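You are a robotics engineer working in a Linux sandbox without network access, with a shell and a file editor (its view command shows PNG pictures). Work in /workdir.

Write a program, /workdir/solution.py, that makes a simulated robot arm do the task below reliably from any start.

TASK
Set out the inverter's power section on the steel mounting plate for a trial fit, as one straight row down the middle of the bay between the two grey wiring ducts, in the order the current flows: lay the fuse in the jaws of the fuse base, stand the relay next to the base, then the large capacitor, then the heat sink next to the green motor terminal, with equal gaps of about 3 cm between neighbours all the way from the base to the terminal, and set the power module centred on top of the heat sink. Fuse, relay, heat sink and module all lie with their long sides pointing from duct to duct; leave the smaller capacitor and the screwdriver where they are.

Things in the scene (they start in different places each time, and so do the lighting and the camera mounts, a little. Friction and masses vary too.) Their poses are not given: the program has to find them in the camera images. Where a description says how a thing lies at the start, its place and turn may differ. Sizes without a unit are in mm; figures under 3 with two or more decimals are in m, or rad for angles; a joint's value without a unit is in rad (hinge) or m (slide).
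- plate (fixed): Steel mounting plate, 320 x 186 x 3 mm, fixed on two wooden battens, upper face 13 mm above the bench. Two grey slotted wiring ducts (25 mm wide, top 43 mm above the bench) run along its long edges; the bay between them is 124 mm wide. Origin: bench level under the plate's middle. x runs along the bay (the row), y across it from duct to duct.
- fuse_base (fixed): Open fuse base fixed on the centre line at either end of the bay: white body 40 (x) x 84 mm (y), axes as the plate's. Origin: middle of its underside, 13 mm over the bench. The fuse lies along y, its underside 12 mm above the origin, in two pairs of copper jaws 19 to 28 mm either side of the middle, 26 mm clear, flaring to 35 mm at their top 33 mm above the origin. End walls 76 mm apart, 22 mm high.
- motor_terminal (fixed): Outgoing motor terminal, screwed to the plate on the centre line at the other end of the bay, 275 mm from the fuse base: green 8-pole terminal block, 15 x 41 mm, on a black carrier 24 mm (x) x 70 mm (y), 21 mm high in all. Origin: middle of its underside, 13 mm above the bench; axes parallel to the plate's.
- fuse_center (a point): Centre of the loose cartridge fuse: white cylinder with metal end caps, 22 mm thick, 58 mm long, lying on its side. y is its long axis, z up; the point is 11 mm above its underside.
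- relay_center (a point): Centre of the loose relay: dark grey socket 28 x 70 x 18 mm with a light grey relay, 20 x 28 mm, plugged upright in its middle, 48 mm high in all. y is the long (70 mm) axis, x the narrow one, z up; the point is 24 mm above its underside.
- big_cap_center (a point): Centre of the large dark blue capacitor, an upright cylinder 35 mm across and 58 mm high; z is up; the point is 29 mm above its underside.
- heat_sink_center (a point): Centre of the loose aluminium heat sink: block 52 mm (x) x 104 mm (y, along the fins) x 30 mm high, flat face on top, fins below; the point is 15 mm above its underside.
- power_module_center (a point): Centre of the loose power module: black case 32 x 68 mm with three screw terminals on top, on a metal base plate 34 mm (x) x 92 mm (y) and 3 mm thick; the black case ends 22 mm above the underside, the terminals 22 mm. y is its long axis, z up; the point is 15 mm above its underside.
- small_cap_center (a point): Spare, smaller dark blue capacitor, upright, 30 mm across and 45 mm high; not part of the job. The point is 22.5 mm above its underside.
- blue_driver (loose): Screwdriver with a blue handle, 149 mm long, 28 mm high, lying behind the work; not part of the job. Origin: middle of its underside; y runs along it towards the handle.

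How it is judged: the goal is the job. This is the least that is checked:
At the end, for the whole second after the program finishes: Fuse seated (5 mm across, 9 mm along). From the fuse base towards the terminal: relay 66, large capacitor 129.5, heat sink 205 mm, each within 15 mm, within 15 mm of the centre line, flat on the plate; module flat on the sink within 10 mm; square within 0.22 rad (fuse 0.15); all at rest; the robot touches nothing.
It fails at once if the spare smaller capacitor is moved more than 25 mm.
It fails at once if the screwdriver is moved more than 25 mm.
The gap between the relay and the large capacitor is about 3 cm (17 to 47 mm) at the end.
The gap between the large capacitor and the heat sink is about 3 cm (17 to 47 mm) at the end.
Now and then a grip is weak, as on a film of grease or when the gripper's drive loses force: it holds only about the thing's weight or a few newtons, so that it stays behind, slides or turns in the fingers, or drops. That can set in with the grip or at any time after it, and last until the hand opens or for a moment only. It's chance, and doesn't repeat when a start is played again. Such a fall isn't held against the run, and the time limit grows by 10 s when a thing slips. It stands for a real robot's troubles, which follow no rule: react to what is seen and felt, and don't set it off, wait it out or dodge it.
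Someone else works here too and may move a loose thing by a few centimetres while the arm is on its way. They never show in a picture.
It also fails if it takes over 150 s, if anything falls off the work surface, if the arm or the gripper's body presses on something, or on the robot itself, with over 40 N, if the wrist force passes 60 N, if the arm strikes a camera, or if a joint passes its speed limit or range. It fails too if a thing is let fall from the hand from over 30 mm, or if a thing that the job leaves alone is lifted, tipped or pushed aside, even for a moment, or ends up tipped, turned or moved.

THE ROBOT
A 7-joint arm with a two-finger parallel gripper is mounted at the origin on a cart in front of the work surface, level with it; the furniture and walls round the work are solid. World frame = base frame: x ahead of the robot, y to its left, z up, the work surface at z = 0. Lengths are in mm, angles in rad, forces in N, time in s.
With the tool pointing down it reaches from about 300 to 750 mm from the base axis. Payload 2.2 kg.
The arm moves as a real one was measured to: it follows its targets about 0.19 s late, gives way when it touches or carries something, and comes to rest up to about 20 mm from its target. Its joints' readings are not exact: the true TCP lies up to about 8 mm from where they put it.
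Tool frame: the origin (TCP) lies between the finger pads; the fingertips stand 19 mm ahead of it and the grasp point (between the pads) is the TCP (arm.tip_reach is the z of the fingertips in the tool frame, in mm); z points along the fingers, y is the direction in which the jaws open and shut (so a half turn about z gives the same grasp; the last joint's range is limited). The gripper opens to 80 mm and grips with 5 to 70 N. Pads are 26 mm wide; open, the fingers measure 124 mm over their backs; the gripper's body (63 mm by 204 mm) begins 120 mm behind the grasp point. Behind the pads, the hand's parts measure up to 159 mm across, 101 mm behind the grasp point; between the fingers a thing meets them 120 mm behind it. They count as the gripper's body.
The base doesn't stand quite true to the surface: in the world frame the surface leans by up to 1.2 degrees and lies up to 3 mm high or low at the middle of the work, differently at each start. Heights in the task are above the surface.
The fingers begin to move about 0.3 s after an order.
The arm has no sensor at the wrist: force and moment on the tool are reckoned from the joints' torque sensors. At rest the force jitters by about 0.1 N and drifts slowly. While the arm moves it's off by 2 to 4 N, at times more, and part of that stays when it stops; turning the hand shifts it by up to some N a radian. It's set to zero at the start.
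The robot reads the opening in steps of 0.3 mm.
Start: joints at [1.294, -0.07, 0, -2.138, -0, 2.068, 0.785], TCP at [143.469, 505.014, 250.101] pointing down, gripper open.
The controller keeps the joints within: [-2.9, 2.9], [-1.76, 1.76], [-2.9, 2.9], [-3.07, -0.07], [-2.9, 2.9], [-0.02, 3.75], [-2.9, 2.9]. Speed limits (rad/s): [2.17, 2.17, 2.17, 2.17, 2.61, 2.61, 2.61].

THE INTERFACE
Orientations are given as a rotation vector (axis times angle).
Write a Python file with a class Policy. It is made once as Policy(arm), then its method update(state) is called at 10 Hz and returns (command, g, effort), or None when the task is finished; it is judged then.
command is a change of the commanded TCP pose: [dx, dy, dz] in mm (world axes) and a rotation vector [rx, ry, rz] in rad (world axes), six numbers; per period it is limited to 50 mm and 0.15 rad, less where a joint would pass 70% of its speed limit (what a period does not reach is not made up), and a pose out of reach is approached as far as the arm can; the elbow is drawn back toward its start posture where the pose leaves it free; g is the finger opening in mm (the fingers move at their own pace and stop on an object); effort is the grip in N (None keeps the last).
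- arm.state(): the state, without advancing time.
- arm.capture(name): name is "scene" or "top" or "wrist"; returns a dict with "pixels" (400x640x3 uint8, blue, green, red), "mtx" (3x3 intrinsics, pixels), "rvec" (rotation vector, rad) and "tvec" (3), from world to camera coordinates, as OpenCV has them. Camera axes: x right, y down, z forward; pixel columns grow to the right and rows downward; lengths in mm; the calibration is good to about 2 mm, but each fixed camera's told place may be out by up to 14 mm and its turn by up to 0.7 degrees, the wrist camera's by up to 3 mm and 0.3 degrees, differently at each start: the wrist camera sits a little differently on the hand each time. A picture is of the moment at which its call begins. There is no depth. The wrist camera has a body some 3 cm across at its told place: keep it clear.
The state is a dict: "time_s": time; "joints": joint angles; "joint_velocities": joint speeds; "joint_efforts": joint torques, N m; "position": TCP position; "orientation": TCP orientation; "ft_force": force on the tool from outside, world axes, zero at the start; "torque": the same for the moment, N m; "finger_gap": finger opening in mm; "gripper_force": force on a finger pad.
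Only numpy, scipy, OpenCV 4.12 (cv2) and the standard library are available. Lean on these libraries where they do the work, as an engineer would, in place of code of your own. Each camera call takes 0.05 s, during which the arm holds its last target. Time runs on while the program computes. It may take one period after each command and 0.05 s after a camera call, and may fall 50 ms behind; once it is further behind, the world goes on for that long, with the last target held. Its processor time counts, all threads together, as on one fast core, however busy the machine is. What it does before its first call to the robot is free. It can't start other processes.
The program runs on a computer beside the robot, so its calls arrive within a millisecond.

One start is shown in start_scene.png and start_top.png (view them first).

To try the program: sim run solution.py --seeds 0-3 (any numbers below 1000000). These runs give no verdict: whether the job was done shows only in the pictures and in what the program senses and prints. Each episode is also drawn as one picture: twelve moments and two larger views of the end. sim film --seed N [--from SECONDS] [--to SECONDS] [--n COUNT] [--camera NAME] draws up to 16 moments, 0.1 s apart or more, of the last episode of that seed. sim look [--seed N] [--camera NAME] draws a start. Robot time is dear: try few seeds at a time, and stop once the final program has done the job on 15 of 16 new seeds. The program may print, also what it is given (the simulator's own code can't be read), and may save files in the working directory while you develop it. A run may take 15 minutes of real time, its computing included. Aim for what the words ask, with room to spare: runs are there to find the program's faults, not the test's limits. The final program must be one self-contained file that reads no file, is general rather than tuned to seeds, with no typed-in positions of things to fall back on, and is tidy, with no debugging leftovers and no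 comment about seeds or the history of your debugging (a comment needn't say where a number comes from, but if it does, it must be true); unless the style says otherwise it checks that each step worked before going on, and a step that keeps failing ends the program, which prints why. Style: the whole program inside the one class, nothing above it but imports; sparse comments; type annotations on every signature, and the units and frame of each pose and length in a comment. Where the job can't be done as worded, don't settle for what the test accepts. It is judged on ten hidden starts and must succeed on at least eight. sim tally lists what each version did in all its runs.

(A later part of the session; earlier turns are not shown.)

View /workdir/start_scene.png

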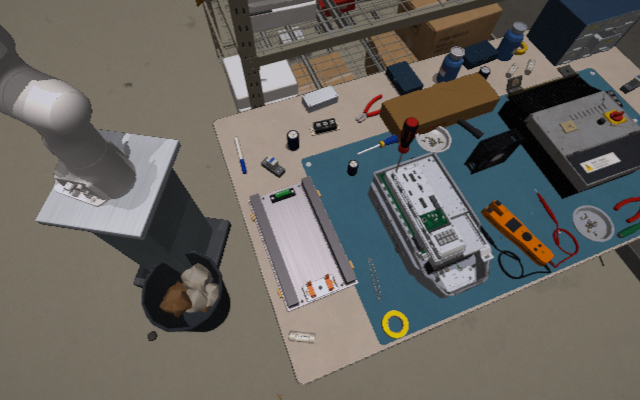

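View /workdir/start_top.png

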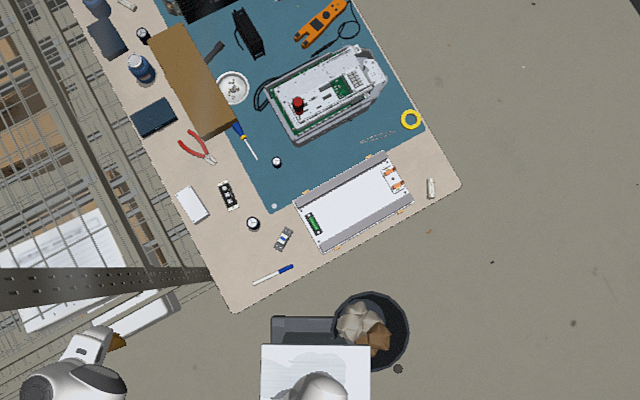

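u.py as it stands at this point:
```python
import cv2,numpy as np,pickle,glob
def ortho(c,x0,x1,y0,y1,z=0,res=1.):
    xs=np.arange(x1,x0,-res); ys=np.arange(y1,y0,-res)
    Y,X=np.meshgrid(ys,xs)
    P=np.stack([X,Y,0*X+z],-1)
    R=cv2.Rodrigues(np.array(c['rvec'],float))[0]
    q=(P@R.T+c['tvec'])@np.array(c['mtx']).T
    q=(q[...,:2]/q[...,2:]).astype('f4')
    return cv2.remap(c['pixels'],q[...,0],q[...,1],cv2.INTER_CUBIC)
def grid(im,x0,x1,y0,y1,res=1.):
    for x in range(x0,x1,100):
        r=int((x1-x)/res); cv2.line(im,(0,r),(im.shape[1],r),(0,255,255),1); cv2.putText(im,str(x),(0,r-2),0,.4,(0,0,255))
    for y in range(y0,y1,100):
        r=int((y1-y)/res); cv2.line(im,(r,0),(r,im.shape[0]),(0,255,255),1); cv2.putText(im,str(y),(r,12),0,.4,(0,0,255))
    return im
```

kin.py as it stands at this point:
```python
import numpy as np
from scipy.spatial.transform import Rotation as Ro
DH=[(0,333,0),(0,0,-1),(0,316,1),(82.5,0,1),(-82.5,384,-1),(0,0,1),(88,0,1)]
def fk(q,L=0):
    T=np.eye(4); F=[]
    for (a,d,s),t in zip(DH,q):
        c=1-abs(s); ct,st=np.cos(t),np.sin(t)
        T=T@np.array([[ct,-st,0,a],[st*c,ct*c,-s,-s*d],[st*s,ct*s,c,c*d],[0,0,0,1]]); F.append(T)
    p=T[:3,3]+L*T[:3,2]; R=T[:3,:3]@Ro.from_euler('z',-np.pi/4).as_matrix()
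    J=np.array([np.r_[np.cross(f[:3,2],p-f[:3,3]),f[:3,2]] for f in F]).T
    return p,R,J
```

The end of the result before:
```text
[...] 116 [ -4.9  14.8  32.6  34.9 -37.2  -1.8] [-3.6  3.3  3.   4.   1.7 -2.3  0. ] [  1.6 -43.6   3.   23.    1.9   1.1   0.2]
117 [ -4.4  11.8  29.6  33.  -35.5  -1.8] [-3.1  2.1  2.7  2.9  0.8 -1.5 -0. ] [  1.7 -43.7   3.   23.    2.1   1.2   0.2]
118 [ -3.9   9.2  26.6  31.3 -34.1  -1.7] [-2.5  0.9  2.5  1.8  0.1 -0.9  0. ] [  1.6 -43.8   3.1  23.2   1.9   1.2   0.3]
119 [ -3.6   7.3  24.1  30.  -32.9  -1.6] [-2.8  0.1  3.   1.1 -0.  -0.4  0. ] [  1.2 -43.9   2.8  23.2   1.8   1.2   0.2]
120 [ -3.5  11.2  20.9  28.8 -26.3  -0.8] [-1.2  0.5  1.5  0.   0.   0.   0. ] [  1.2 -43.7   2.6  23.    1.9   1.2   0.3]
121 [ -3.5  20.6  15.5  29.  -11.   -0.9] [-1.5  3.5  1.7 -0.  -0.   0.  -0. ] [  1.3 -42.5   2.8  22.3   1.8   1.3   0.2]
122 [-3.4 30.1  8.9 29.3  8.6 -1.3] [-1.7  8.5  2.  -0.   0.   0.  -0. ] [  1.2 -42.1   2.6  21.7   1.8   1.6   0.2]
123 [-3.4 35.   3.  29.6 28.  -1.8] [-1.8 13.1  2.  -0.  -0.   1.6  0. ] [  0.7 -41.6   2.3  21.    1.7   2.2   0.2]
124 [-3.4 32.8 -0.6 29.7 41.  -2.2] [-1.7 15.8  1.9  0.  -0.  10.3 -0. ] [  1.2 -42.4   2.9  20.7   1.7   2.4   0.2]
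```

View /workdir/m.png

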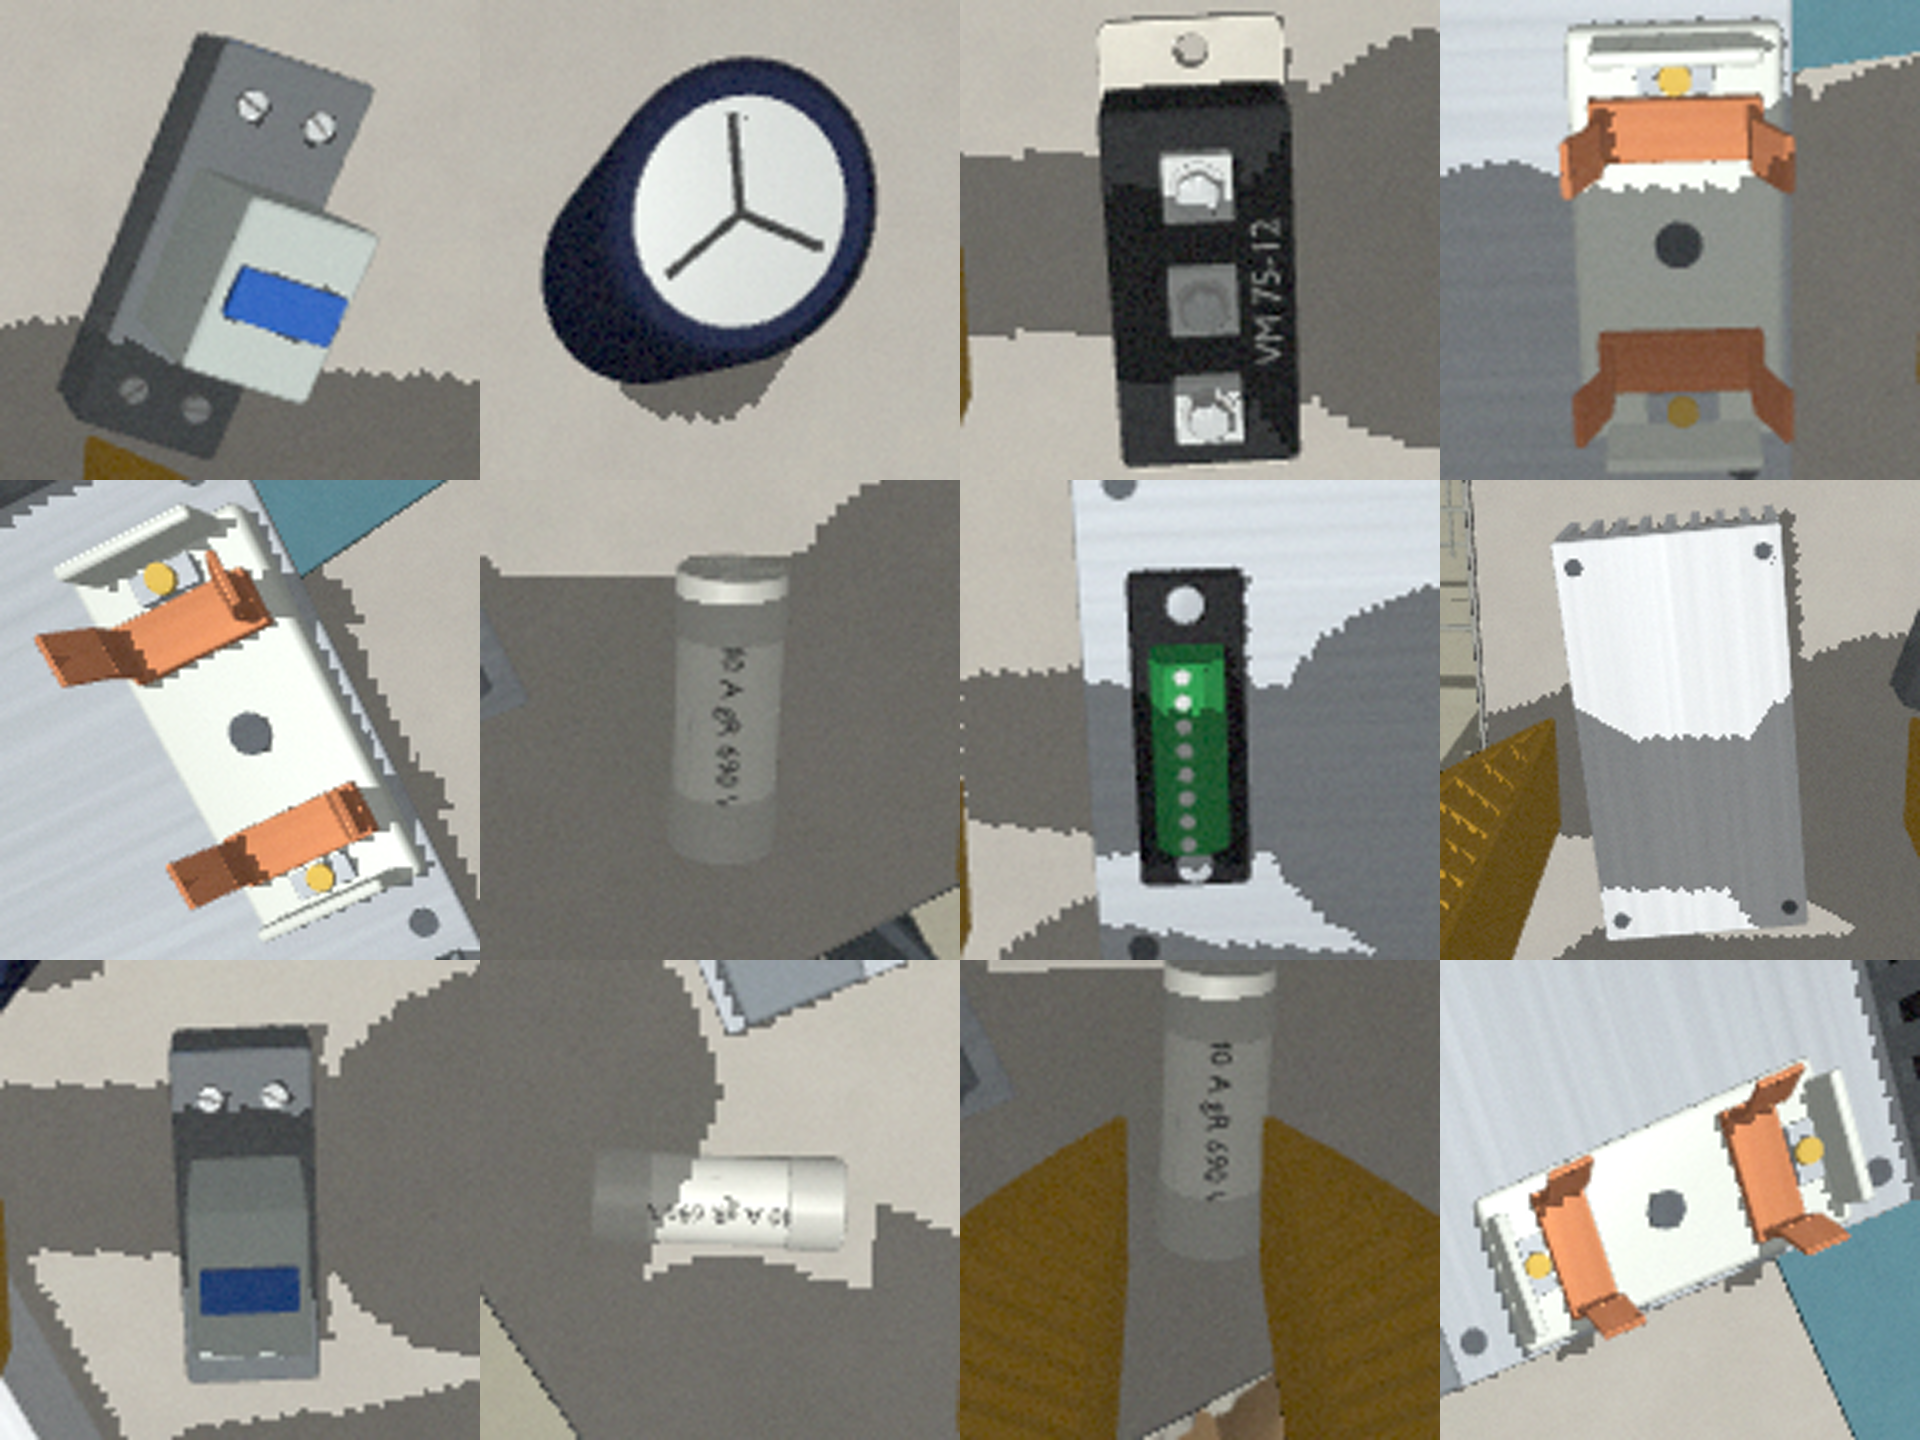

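```bash
cd /workdir; cat > a2.py <<'E'
from u import *
from kin import *
from scipy.optimize import least_squares
np.set_printoptions(precision=2,suppress=True,linewidth=200)
log,ims=pickle.load(open('d/survey0.pkl','rb'))
log=log[:480]
L=293.3
q0=np.array([1.294,-.07,0,-2.138,0,2.068,.785])
def FK(q):
    p,R,J=fk(q,L); J[:3]/=1000; return p/1000,Ro.from_matrix(R),J
Q=np.array([l[0]['joints'] for l in log]); V=np.array([l[0]['joint_velocities'] for l in log]); T=np.array([l[0]['time_s'] for l in log])
Js=np.array([FK(q)[2] for q in Q])
Rr=[Ro.from_rotvec(l[2][3:])*Ro.from_rotvec(l[0]['orientation']) for l in log]
def cmds(al):
    q=q0.copy(); p,R,_=FK(q); out=[q.copy()]
    for i in range(1,len(log)):
        d=np.r_[log[i][1]-log[i-1][1],(Rr[i]*Rr[i-1].inv()).as_rotvec()]+log[i][3]-log[i-1][3]
        p=p+d[:3]/1000; R=Ro.from_rotvec(d[3:])*R
        for k in range(3):
            a,b,J=FK(q); Ji=np.linalg.pinv(J)
            q=q+Ji@np.r_[p-a,(R*b.inv()).as_rotvec()]
            if k==0: q=q+al*(np.eye(7)-Ji@J)@((q0-q)*W)
        out.append(q.copy())
    return np.array(out)
best=None
for W in (np.ones(7),np.array([0,1,1,1,1,1,0]),np.array([0,0,1,0,0,0,0])):
  for al in (.02,.05,.1,.2,.3,.5):
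    C=cmds(al); e=np.std((C[:-2]-Q[2:]),0)*1000; print(W,al,e)
    if best is None or e[2]<best[0]: best=(e[2],C)
C=best[1]; E=C-Q
A=np.gradient(V,T,axis=0)
Kq=np.array([40,30,50,25,35,25,10.])
JT=lambda s,X: np.einsum('nij,nik,nk->nj',Js[:,s],Js[:,s],X)
for j in range(7):
    m=(abs(V[:,j])>.004)&(abs(V).max(1)<.12)&(abs(A).max(1)<.4)
    X=np.c_[JT(slice(0,3),E)[m,j],JT(slice(3,6),E)[m,j],-V[m,j],-JT(slice(0,3),V)[m,j],-JT(slice(3,6),V)[m,j],E[m,j],np.ones(m.sum())]
    c=np.linalg.lstsq(X,np.sign(V[m,j]),rcond=None)[0]
    print(j,m.sum(),c/c[5]*Kq[j],'f',Kq[j]/c[5],'res',np.std(X@c-np.sign(V[m,j])))
for kx in (400,750):
  tau=kx*JT(slice(0,3),E)+15*JT(slice(3,6),E)+Kq*E-37*JT(slice(0,3),V)-2*JT(slice(3,6),V)-V*[4,6,5,5,3,2,1]
  for j in range(7):
    m=(abs(V).max(1)<.12)&(abs(A).max(1)<.4)
    print(kx,j,np.percentile(tau[m&(V[:,j]>.004),j],[10,50,90]),np.percentile(tau[m&(V[:,j]<-.004),j],[10,50,90]))
pickle.dump((T,C,Q,V),open('d/dyn.pkl','wb'))
E
python3 a2.py
```

```text
[1. 1. 1. 1. 1. 1. 1.] 0.02 [115.25  28.67 116.84  26.94  92.26  24.77  60.89]
[1. 1. 1. 1. 1. 1. 1.] 0.05 [119.03  27.77 120.11  26.93  86.24  24.55  57.91]
[1. 1. 1. 1. 1. 1. 1.] 0.1 [123.1   27.42 123.9   26.9   83.96  24.45  56.72]
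[1. 1. 1. 1. 1. 1. 1.] 0.2 [125.89  27.08 126.48  26.85  82.61  24.35  55.91]
[1. 1. 1. 1. 1. 1. 1.] 0.3 [126.88  26.9  127.4   26.83  82.12  24.3   55.59]
[1. 1. 1. 1. 1. 1. 1.] 0.5 [127.65  26.72 128.13  26.81  81.76  24.26  55.34]
[0 1 1 1 1 1 0] 0.02 [53.45 21.41 55.78 26.88 31.98 23.6  22.19]
[0 1 1 1 1 1 0] 0.05 [16.27 21.39 16.8  26.82 14.32 23.6  18.23]
[0 1 1 1 1 1 0] 0.1 [26.07 21.77 25.77 26.78 14.79 23.61 21.31]
[0 1 1 1 1 1 0] 0.2 [52.65 22.15 52.19 26.75 20.39 23.63 25.85]
[0 1 1 1 1 1 0] 0.3 [62.81 22.28 62.12 26.74 24.26 23.65 28.84]
[0 1 1 1 1 1 0] 0.5 [70.58 22.34 69.62 26.74 28.52 23.66 32.22]
[0 0 1 0 0 0 0] 0.02 [58.5  21.53 61.55 26.9  41.07 23.6  26.17]
[0 0 1 0 0 0 0] 0.05 [29.3  21.09 29.87 26.84 17.4  23.59 17.83]
[0 0 1 0 0 0 0] 0.1 [16.57 21.33 16.31 26.81 13.18 23.58 19.43]
[0 0 1 0 0 0 0] 0.2 [41.12 21.77 41.28 26.77 15.65 23.58 22.34]
[0 0 1 0 0 0 0] 0.3 [53.09 22.02 53.17 26.75 18.64 23.6  24.66]
[0 0 1 0 0 0 0] 0.5 [63.74 22.23 63.48 26.74 23.41 23.63 28.24]
0 90 [-163.19   10.23    1.74 -107.39    0.25   40.     -0.11] f 1.5260707189106202 res 0.291236641796147
1 70 [-39.62  19.23   7.73 -39.42   9.53  30.     0.38] f 0.8425705495128941 res 0.28780813271601074
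2 110 [356.98  -9.1   -0.52  36.55  -4.62  50.     0.02] f 2.1320794896115958 res 0.2676752493351
3 100 [605.71 -57.81   7.23  36.87 -11.76  25.    -0.51] f 2.2490131766415264 res 0.15130973213113078
4 47 [1000.55    8.91    8.46   95.7    -2.5    35.     -0.14] f 1.034412803512657 res 0.10448332434242583
5 109 [80.94 10.26  2.25 20.61  2.21 25.    0.05] f 0.9416523581201409 res 0.10326008090858813
6 81 [-0.   11.54  0.56  0.    3.05 10.   -0.04] f 0.43367231935615086 res 0.10013984839521263
400 0 [-0.12  1.72  1.99] [-1.31 -0.67 -0.16]
400 1 [-1.55 -1.01  0.48] [-3.73 -3.28 -2.1 ]
400 2 [1.31 1.77 2.9 ] [-1.88 -1.51 -1.08]
400 3 [1.13 1.4  1.9 ] [-0.82 -0.49  0.19]
400 4 [0.8  1.06 1.18] [-1.   -0.82 -0.69]
400 5 [0.65 1.1  1.68] [-1.52 -1.04 -0.81]
400 6 [0.49 0.53 0.66] [-0.56 -0.46 -0.42]
750 0 [-0.46  1.9   2.5 ] [-1.22 -0.2   0.47]
750 1 [-2.81 -1.88  1.83] [-6.13 -4.81 -3.31]
750 2 [1.72 2.42 3.44] [-3.09 -1.54 -0.53]
750 3 [1.85 2.36 3.85] [-0.95 -0.4   0.58]
750 4 [1.   1.24 1.33] [-1.17 -0.9  -0.75]
750 5 [0.26 1.15 2.26] [-2.06 -1.02 -0.52]
750 6 [0.49 0.53 0.66] [-0.56 -0.46 -0.42]
```

```bash
cd /workdir; cat > armsim.py <<'E'
from kin import *
import pickle
q0=np.array([1.294,-.07,0,-2.138,0,2.068,.785])
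MS=[4.97,.647,3.229,3.588,1.226,1.667,1.7]
CM=np.array([(0.0039,0.0021,-0.0476),(-0.0031,-0.0287,0.0035),(0.0275,0.0393,-0.0665),(-0.0532,0.1044,0.0275),(-0.012,0.0411,-0.0384),(0.0601,-0.0141,-0.0105),(0.005,0,0.12)])
def FK(q):
    p,R,J=fk(q,293.3); J[:3]/=1000; return p/1000,Ro.from_matrix(R),J
def mass(q):
    T=np.eye(4); F=[]; M=np.eye(7)*.1
    for i,((a,d,s),t) in enumerate(zip(DH,q)):
        c=1-abs(s); ct,st=np.cos(t),np.sin(t); a/=1000; d/=1000
        T=T@np.array([[ct,-st,0,a],[st*c,ct*c,-s,-s*d],[st*s,ct*s,c,c*d],[0,0,0,1]]); F.append(T)
        p=T[:3,:3]@CM[i]+T[:3,3]; A=np.array(F); Z=A[:,:3,2]; Jv=np.cross(Z,p-A[:,:3,3])
        M[:i+1,:i+1]+=MS[i]*Jv@Jv.T+.012*Z@Z.T*(i<5)
    return M
class Sim:
    def __init__(s,f=(1.1,1.15,1.3,.95,.93,1.05,.5),q=q0,delay=6,load=1.):
        s.q=q.copy(); s.c=q.copy(); s.v=np.zeros(7); s.p,s.R,_=FK(q); s.f=np.array(f); s.buf=[q.copy()]*delay; s.load=load; s.l=np.zeros(7); s.t=0
    def state(s):
        p,R,_=FK(s.q); return dict(time_s=s.t,position=p*1000,orientation=R.as_rotvec(),joints=s.q.copy(),joint_velocities=s.v.copy())
    def step(s,d,n=10):
        s.p=s.p+d[:3]/1000; s.R=Ro.from_rotvec(d[3:])*s.R; q=s.c
        for k in range(3):
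            a,b,J=FK(q); Ji=np.linalg.pinv(J); q=q+Ji@np.r_[s.p-a,(s.R*b.inv()).as_rotvec()]
            if k==0: q=q+.088*(np.eye(7)-Ji@J)@((q0-q)*[0,0,1,0,0,0,0])
        s.buf+=[s.c+(q-s.c)*min(1,(i+1)/10) for i in range(n)]; s.c=q
        J=FK(s.q)[2]; M=mass(s.q); h=.01
        K=J.T@np.diag([400]*3+[15]*3)@J+np.diag([40,30,50,25,35,25,10]); D=J.T@np.diag([37]*3+[2]*3)@J+np.diag([4,6,5,5,3,2,1])
        A=np.linalg.inv(M+h*D)*h
        for i in range(n):
            v=s.v+A@(K@(s.buf.pop(0)-s.q)-D@s.v-J[2]*s.load+s.l)
            for it in range(4):
                for j in range(7):
                    l=min(s.f[j],max(-s.f[j],s.l[j]-v[j]/A[j,j])); v=v+A[:,j]*(l-s.l[j]); s.l[j]=l
            s.v=v; s.q=s.q+h*v
        s.t+=n*h
if __name__=='__main__':
    log,ims=pickle.load(open('d/survey0.pkl','rb')); log=log[:380]
    Rr=[Ro.from_rotvec(l[2][3:])*Ro.from_rotvec(l[0]['orientation']) for l in log]
    for delay,load in ((0,1),(2,1),(4,1),(2,3),(2,5)):
        s=Sim(delay=delay,load=load); s.q=log[0][0]['joints'].copy(); E=[]
        for i in range(1,len(log)):
            d=np.r_[log[i][1]-log[i-1][1],(Rr[i]*Rr[i-1].inv()).as_rotvec()]+log[i][3]-log[i-1][3]
            s.step(d,int(round((log[i][0]['time_s']-log[i-1][0]['time_s'])*100)))
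            st=s.state(); E.append(np.r_[st['position']-log[i][0]['position'],(Ro.from_rotvec(st['orientation'])*Ro.from_rotvec(log[i][0]['orientation']).inv()).as_rotvec()*1000])
        print(delay,load,np.mean(E,0).round(1),np.std(E,0).round(1))
E
time python3 armsim.py
```

```text
0 1 [-0.6 -2.4  3.7  2.9 -2.3 -4.7] [ 6.5  7.   4.1  6.2  7.  10.9]
2 1 [-0.8 -2.   3.8  2.9 -2.3 -4.1] [5.3 5.6 3.2 6.2 6.8 8.2]
4 1 [-1.  -1.6  3.8  2.9 -2.3 -3.4] [4.1 4.3 2.5 6.2 6.6 5.7]
2 3 [-1.4 -2.2  0.1  1.4  0.8 -4.1] [5.3 5.7 3.2 6.2 6.7 8.2]
2 5 [-2.  -2.5 -3.6 -0.1  3.8 -4.1] [5.3 5.8 3.3 6.3 6.6 8.1]

real	0m6.919s
user	0m6.984s
sys	0m0.193s
```

```bash
cd /workdir; sed -i 's/((0,1),(2,1),(4,1),(2,3),(2,5))/((6,3),(8,3),(9,3),(10,3),(12,3))/' armsim.py; python3 armsim.py
cat > ctl.py <<'E'
from armsim import *
import sys,itertools
from multiprocessing import Pool
np.set_printoptions(precision=1,suppress=True,linewidth=200)
F=np.array([1.1,1.15,1.3,.95,.93,1.05,.5])
down=lambda y: Ro.from_euler('z',y)*Ro.from_euler('x',np.pi)
def diff(a,b): return np.r_[a[0]-b[0],(a[1]*b[1].inv()).as_rotvec()]
U=np.array([1e3]*3+[1]*3)
def trial(P,seed=0,show=False):
    ff,v0,kp,e0,ki,kim=P
    rng=np.random.default_rng(seed)
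    s=Sim(F*rng.uniform(.8,1.2,7),q=np.array([.5,.2,0,-2.2,0,2.4,.785]),delay=9,load=3)
    st=s.state(); H=[(st['position'],Ro.from_rotvec(st['orientation']))]*4; off=np.zeros(6); I=np.zeros(6); out=[]
    def tick(ref):
        nonlocal off,I
        st=s.state(); H.append(ref); cur=(st['position'],Ro.from_rotvec(st['orientation']))
        J=FK(st['joints'])[2]; Ji=np.linalg.pinv(J)
        K=J.T@np.diag([400]*3+[15]*3)@J+np.diag([40,30,50,25,35,25,10])
        e=diff(H[-4],cur); step=diff(H[-1],H[-2]); sp=np.abs(Ji@(diff(H[-1],H[-5])/U)).max()
        v=Ji@(step/U)-.088*(np.eye(7)-Ji@J)[:,2]*st['joints'][2]
        calm=1/(1+(sp/.08)**2)
        sg=np.clip(ff*np.tanh(v/v0)+calm*kp*np.tanh(Ji@(e/U)/e0),-1.2,1.2)
        I=I+(ki*calm+kim*(1-calm))*np.clip(e,-U*[.005,.005,.005,.02,.02,.02],U*[.005,.005,.005,.02,.02,.02])
        new=I+J@np.linalg.solve(K,F*sg)*U
        s.step(step+new-off); off=new
        st=s.state(); return diff(ref,(st['position'],Ro.from_rotvec(st['orientation'])))
    def move(p,y,v):
        a=H[-1]; d=diff((np.array(p),down(y)),a); n=int(max(np.linalg.norm(d[:3])/v*15,np.linalg.norm(d[3:])*12,np.sqrt(np.linalg.norm(d[:3]))*.8))+1
        return [tick((a[0]+d[:3]*u,Ro.from_rotvec(d[3:]*u)*a[1])) for u in [(i/n)**2*(3-2*i/n) for i in range(1,n+1)]]
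    A=[];B=[];C=[]
    for i in range(12):
        p=[rng.uniform(400,640),rng.uniform(-200,330)]; y=rng.uniform(-.5,1.3)
        move(p+[110],y,350); a=[tick(H[-1]) for k in range(12)]; A.append(a)
        b=move(p+[30],y,100); c=[tick(H[-1]) for k in range(12)]; B.append(b); C.append(c)
        move(p+[110],y,200)
    A,B,C=map(np.array,(A,B,C)); n=lambda X:np.sqrt((X**2).sum(-1).mean(0))
    if show:
        for X in (A,B,C): print(n(X[...,:2]),'z',n(X[...,2:3]),'r',n(X[...,3:])*1e3)
    return np.array([n(A[:,7:,:2]).mean(),n(B[...,:2]).max(),n(C[:,2:,:2]).mean(),n(C[:,4:,2:3]).mean(),n(C[:,2:,3:]).mean()*1e3])
def t2(P): return P,(trial(P,0)+trial(P,1))/2
if __name__=='__main__':
    Ps=[(0,1,0,1,.2,0)]+list(itertools.product((.7,.95),(.001,),(0,.4,.8),(.002,.006),(.08,.18),(0,)))
    for P,r in Pool(4).map(t2,Ps): print(P,r)
E
export OMP_NUM_THREADS=1; time python3 ctl.py
```

```text
6 3 [-1.8 -1.5  0.2  1.4  0.8 -2.7] [3.  3.4 1.8 6.2 6.4 3.6]
8 3 [-2.1 -1.2  0.3  1.4  0.8 -2.1] [2.1 2.9 1.6 6.2 6.4 3.3]
9 3 [-2.2 -1.   0.3  1.4  0.8 -1.7] [1.9 2.9 1.7 6.3 6.4 4. ]
10 3 [-2.3 -0.8  0.3  1.4  0.8 -1.4] [1.9 3.2 1.9 6.3 6.5 5.1]
12 3 [-2.5 -0.4  0.4  1.4  0.8 -0.7] [2.5 4.1 2.6 6.4 6.6 7.5]
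(0, 1, 0, 1, 0.2, 0) [1.3 4.2 2.5 1.6 8.8]
(0.7, 0.001, 0, 0.002, 0.08, 0) [ 2.3  3.   2.1  1.2 11.7]
(0.7, 0.001, 0, 0.002, 0.18, 0) [ 2.1  3.2  1.6  1.  13. ]
(0.7, 0.001, 0, 0.006, 0.08, 0) [ 2.3  3.   2.1  1.2 11.7]
(0.7, 0.001, 0, 0.006, 0.18, 0) [ 2.1  3.2  1.6  1.  13. ]
(0.7, 0.001, 0.4, 0.002, 0.08, 0) [1.5 2.9 1.7 1.1 7. ]
(0.7, 0.001, 0.4, 0.002, 0.18, 0) [1.3 2.4 1.1 1.2 7.1]
(0.7, 0.001, 0.4, 0.006, 0.08, 0) [1.7 2.9 1.7 0.9 7.6]
(0.7, 0.001, 0.4, 0.006, 0.18, 0) [1.4 2.5 1.1 0.9 7.5]
(0.7, 0.001, 0.8, 0.002, 0.08, 0) [1.2 2.8 1.  1.  4.7]
(0.7, 0.001, 0.8, 0.002, 0.18, 0) [1.2 2.1 1.  0.8 4.1]
(0.7, 0.001, 0.8, 0.006, 0.08, 0) [1.2 2.6 1.2 0.7 4.5]
(0.7, 0.001, 0.8, 0.006, 0.18, 0) [1.1 2.2 0.9 0.9 4.4]
(0.95, 0.001, 0, 0.002, 0.08, 0) [2.3 2.1 1.7 0.8 8.7]
(0.95, 0.001, 0, 0.002, 0.18, 0) [ 2.   2.7  1.2  1.  10.6]
(0.95, 0.001, 0, 0.006, 0.08, 0) [2.3 2.1 1.7 0.8 8.7]
(0.95, 0.001, 0, 0.006, 0.18, 0) [ 2.   2.7  1.2  1.  10.6]
(0.95, 0.001, 0.4, 0.002, 0.08, 0) [1.7 2.3 1.4 0.7 6.3]
(0.95, 0.001, 0.4, 0.002, 0.18, 0) [1.5 2.3 1.2 1.  6. ]
(0.95, 0.001, 0.4, 0.006, 0.08, 0) [1.8 2.2 1.4 0.4 6.5]
(0.95, 0.001, 0.4, 0.006, 0.18, 0) [1.6 2.2 1.2 0.8 6.6]
(0.95, 0.001, 0.8, 0.002, 0.08, 0) [1.4 2.6 1.  0.8 4.7]
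(0.95, 0.001, 0.8, 0.002, 0.18, 0) [1.2 2.2 0.8 0.7 4.3]
(0.95, 0.001, 0.8, 0.006, 0.08, 0) [1.5 2.3 1.1 0.8 4.9]
(0.95, 0.001, 0.8, 0.006, 0.18, 0) [1.2 2.2 0.9 1.1 4.6]

real	0m37.549s
user	2m12.379s
sys	0m0.114s
```

```bash
cd /workdir; mkdir -p looks; for s in $(seq 0 35); do f=$(sim look --seed $s --camera top | sed 's/picture: //'); cp $f looks/top_$s.png; done; for s in $(seq 0 19); do f=$(sim look --seed $s --camera wrist | sed 's/picture: //'); cp $f looks/wrist_$s.png; done
python3 -c "
import cv2,numpy as np
I=[cv2.putText(cv2.imread(f'looks/top_{i}.png')[110:330,150:480].copy(),str(i),(290,200),0,.6,(0,0,255),2) for i in range(36)]
cv2.imwrite('m.png',np.vstack([np.hstack(I[i:i+6]) for i in range(0,36,6)]))
I=[cv2.resize(cv2.imread(f'looks/wrist_{i}.png')[205:285,220:420],None,fx=2,fy=2) for i in range(20)]
cv2.imwrite('m2.png',np.vstack([np.hstack(I[i:i+4]) for i in range(0,20,4)]))"
```

View /workdir/m.png

View /workdir/m2.png

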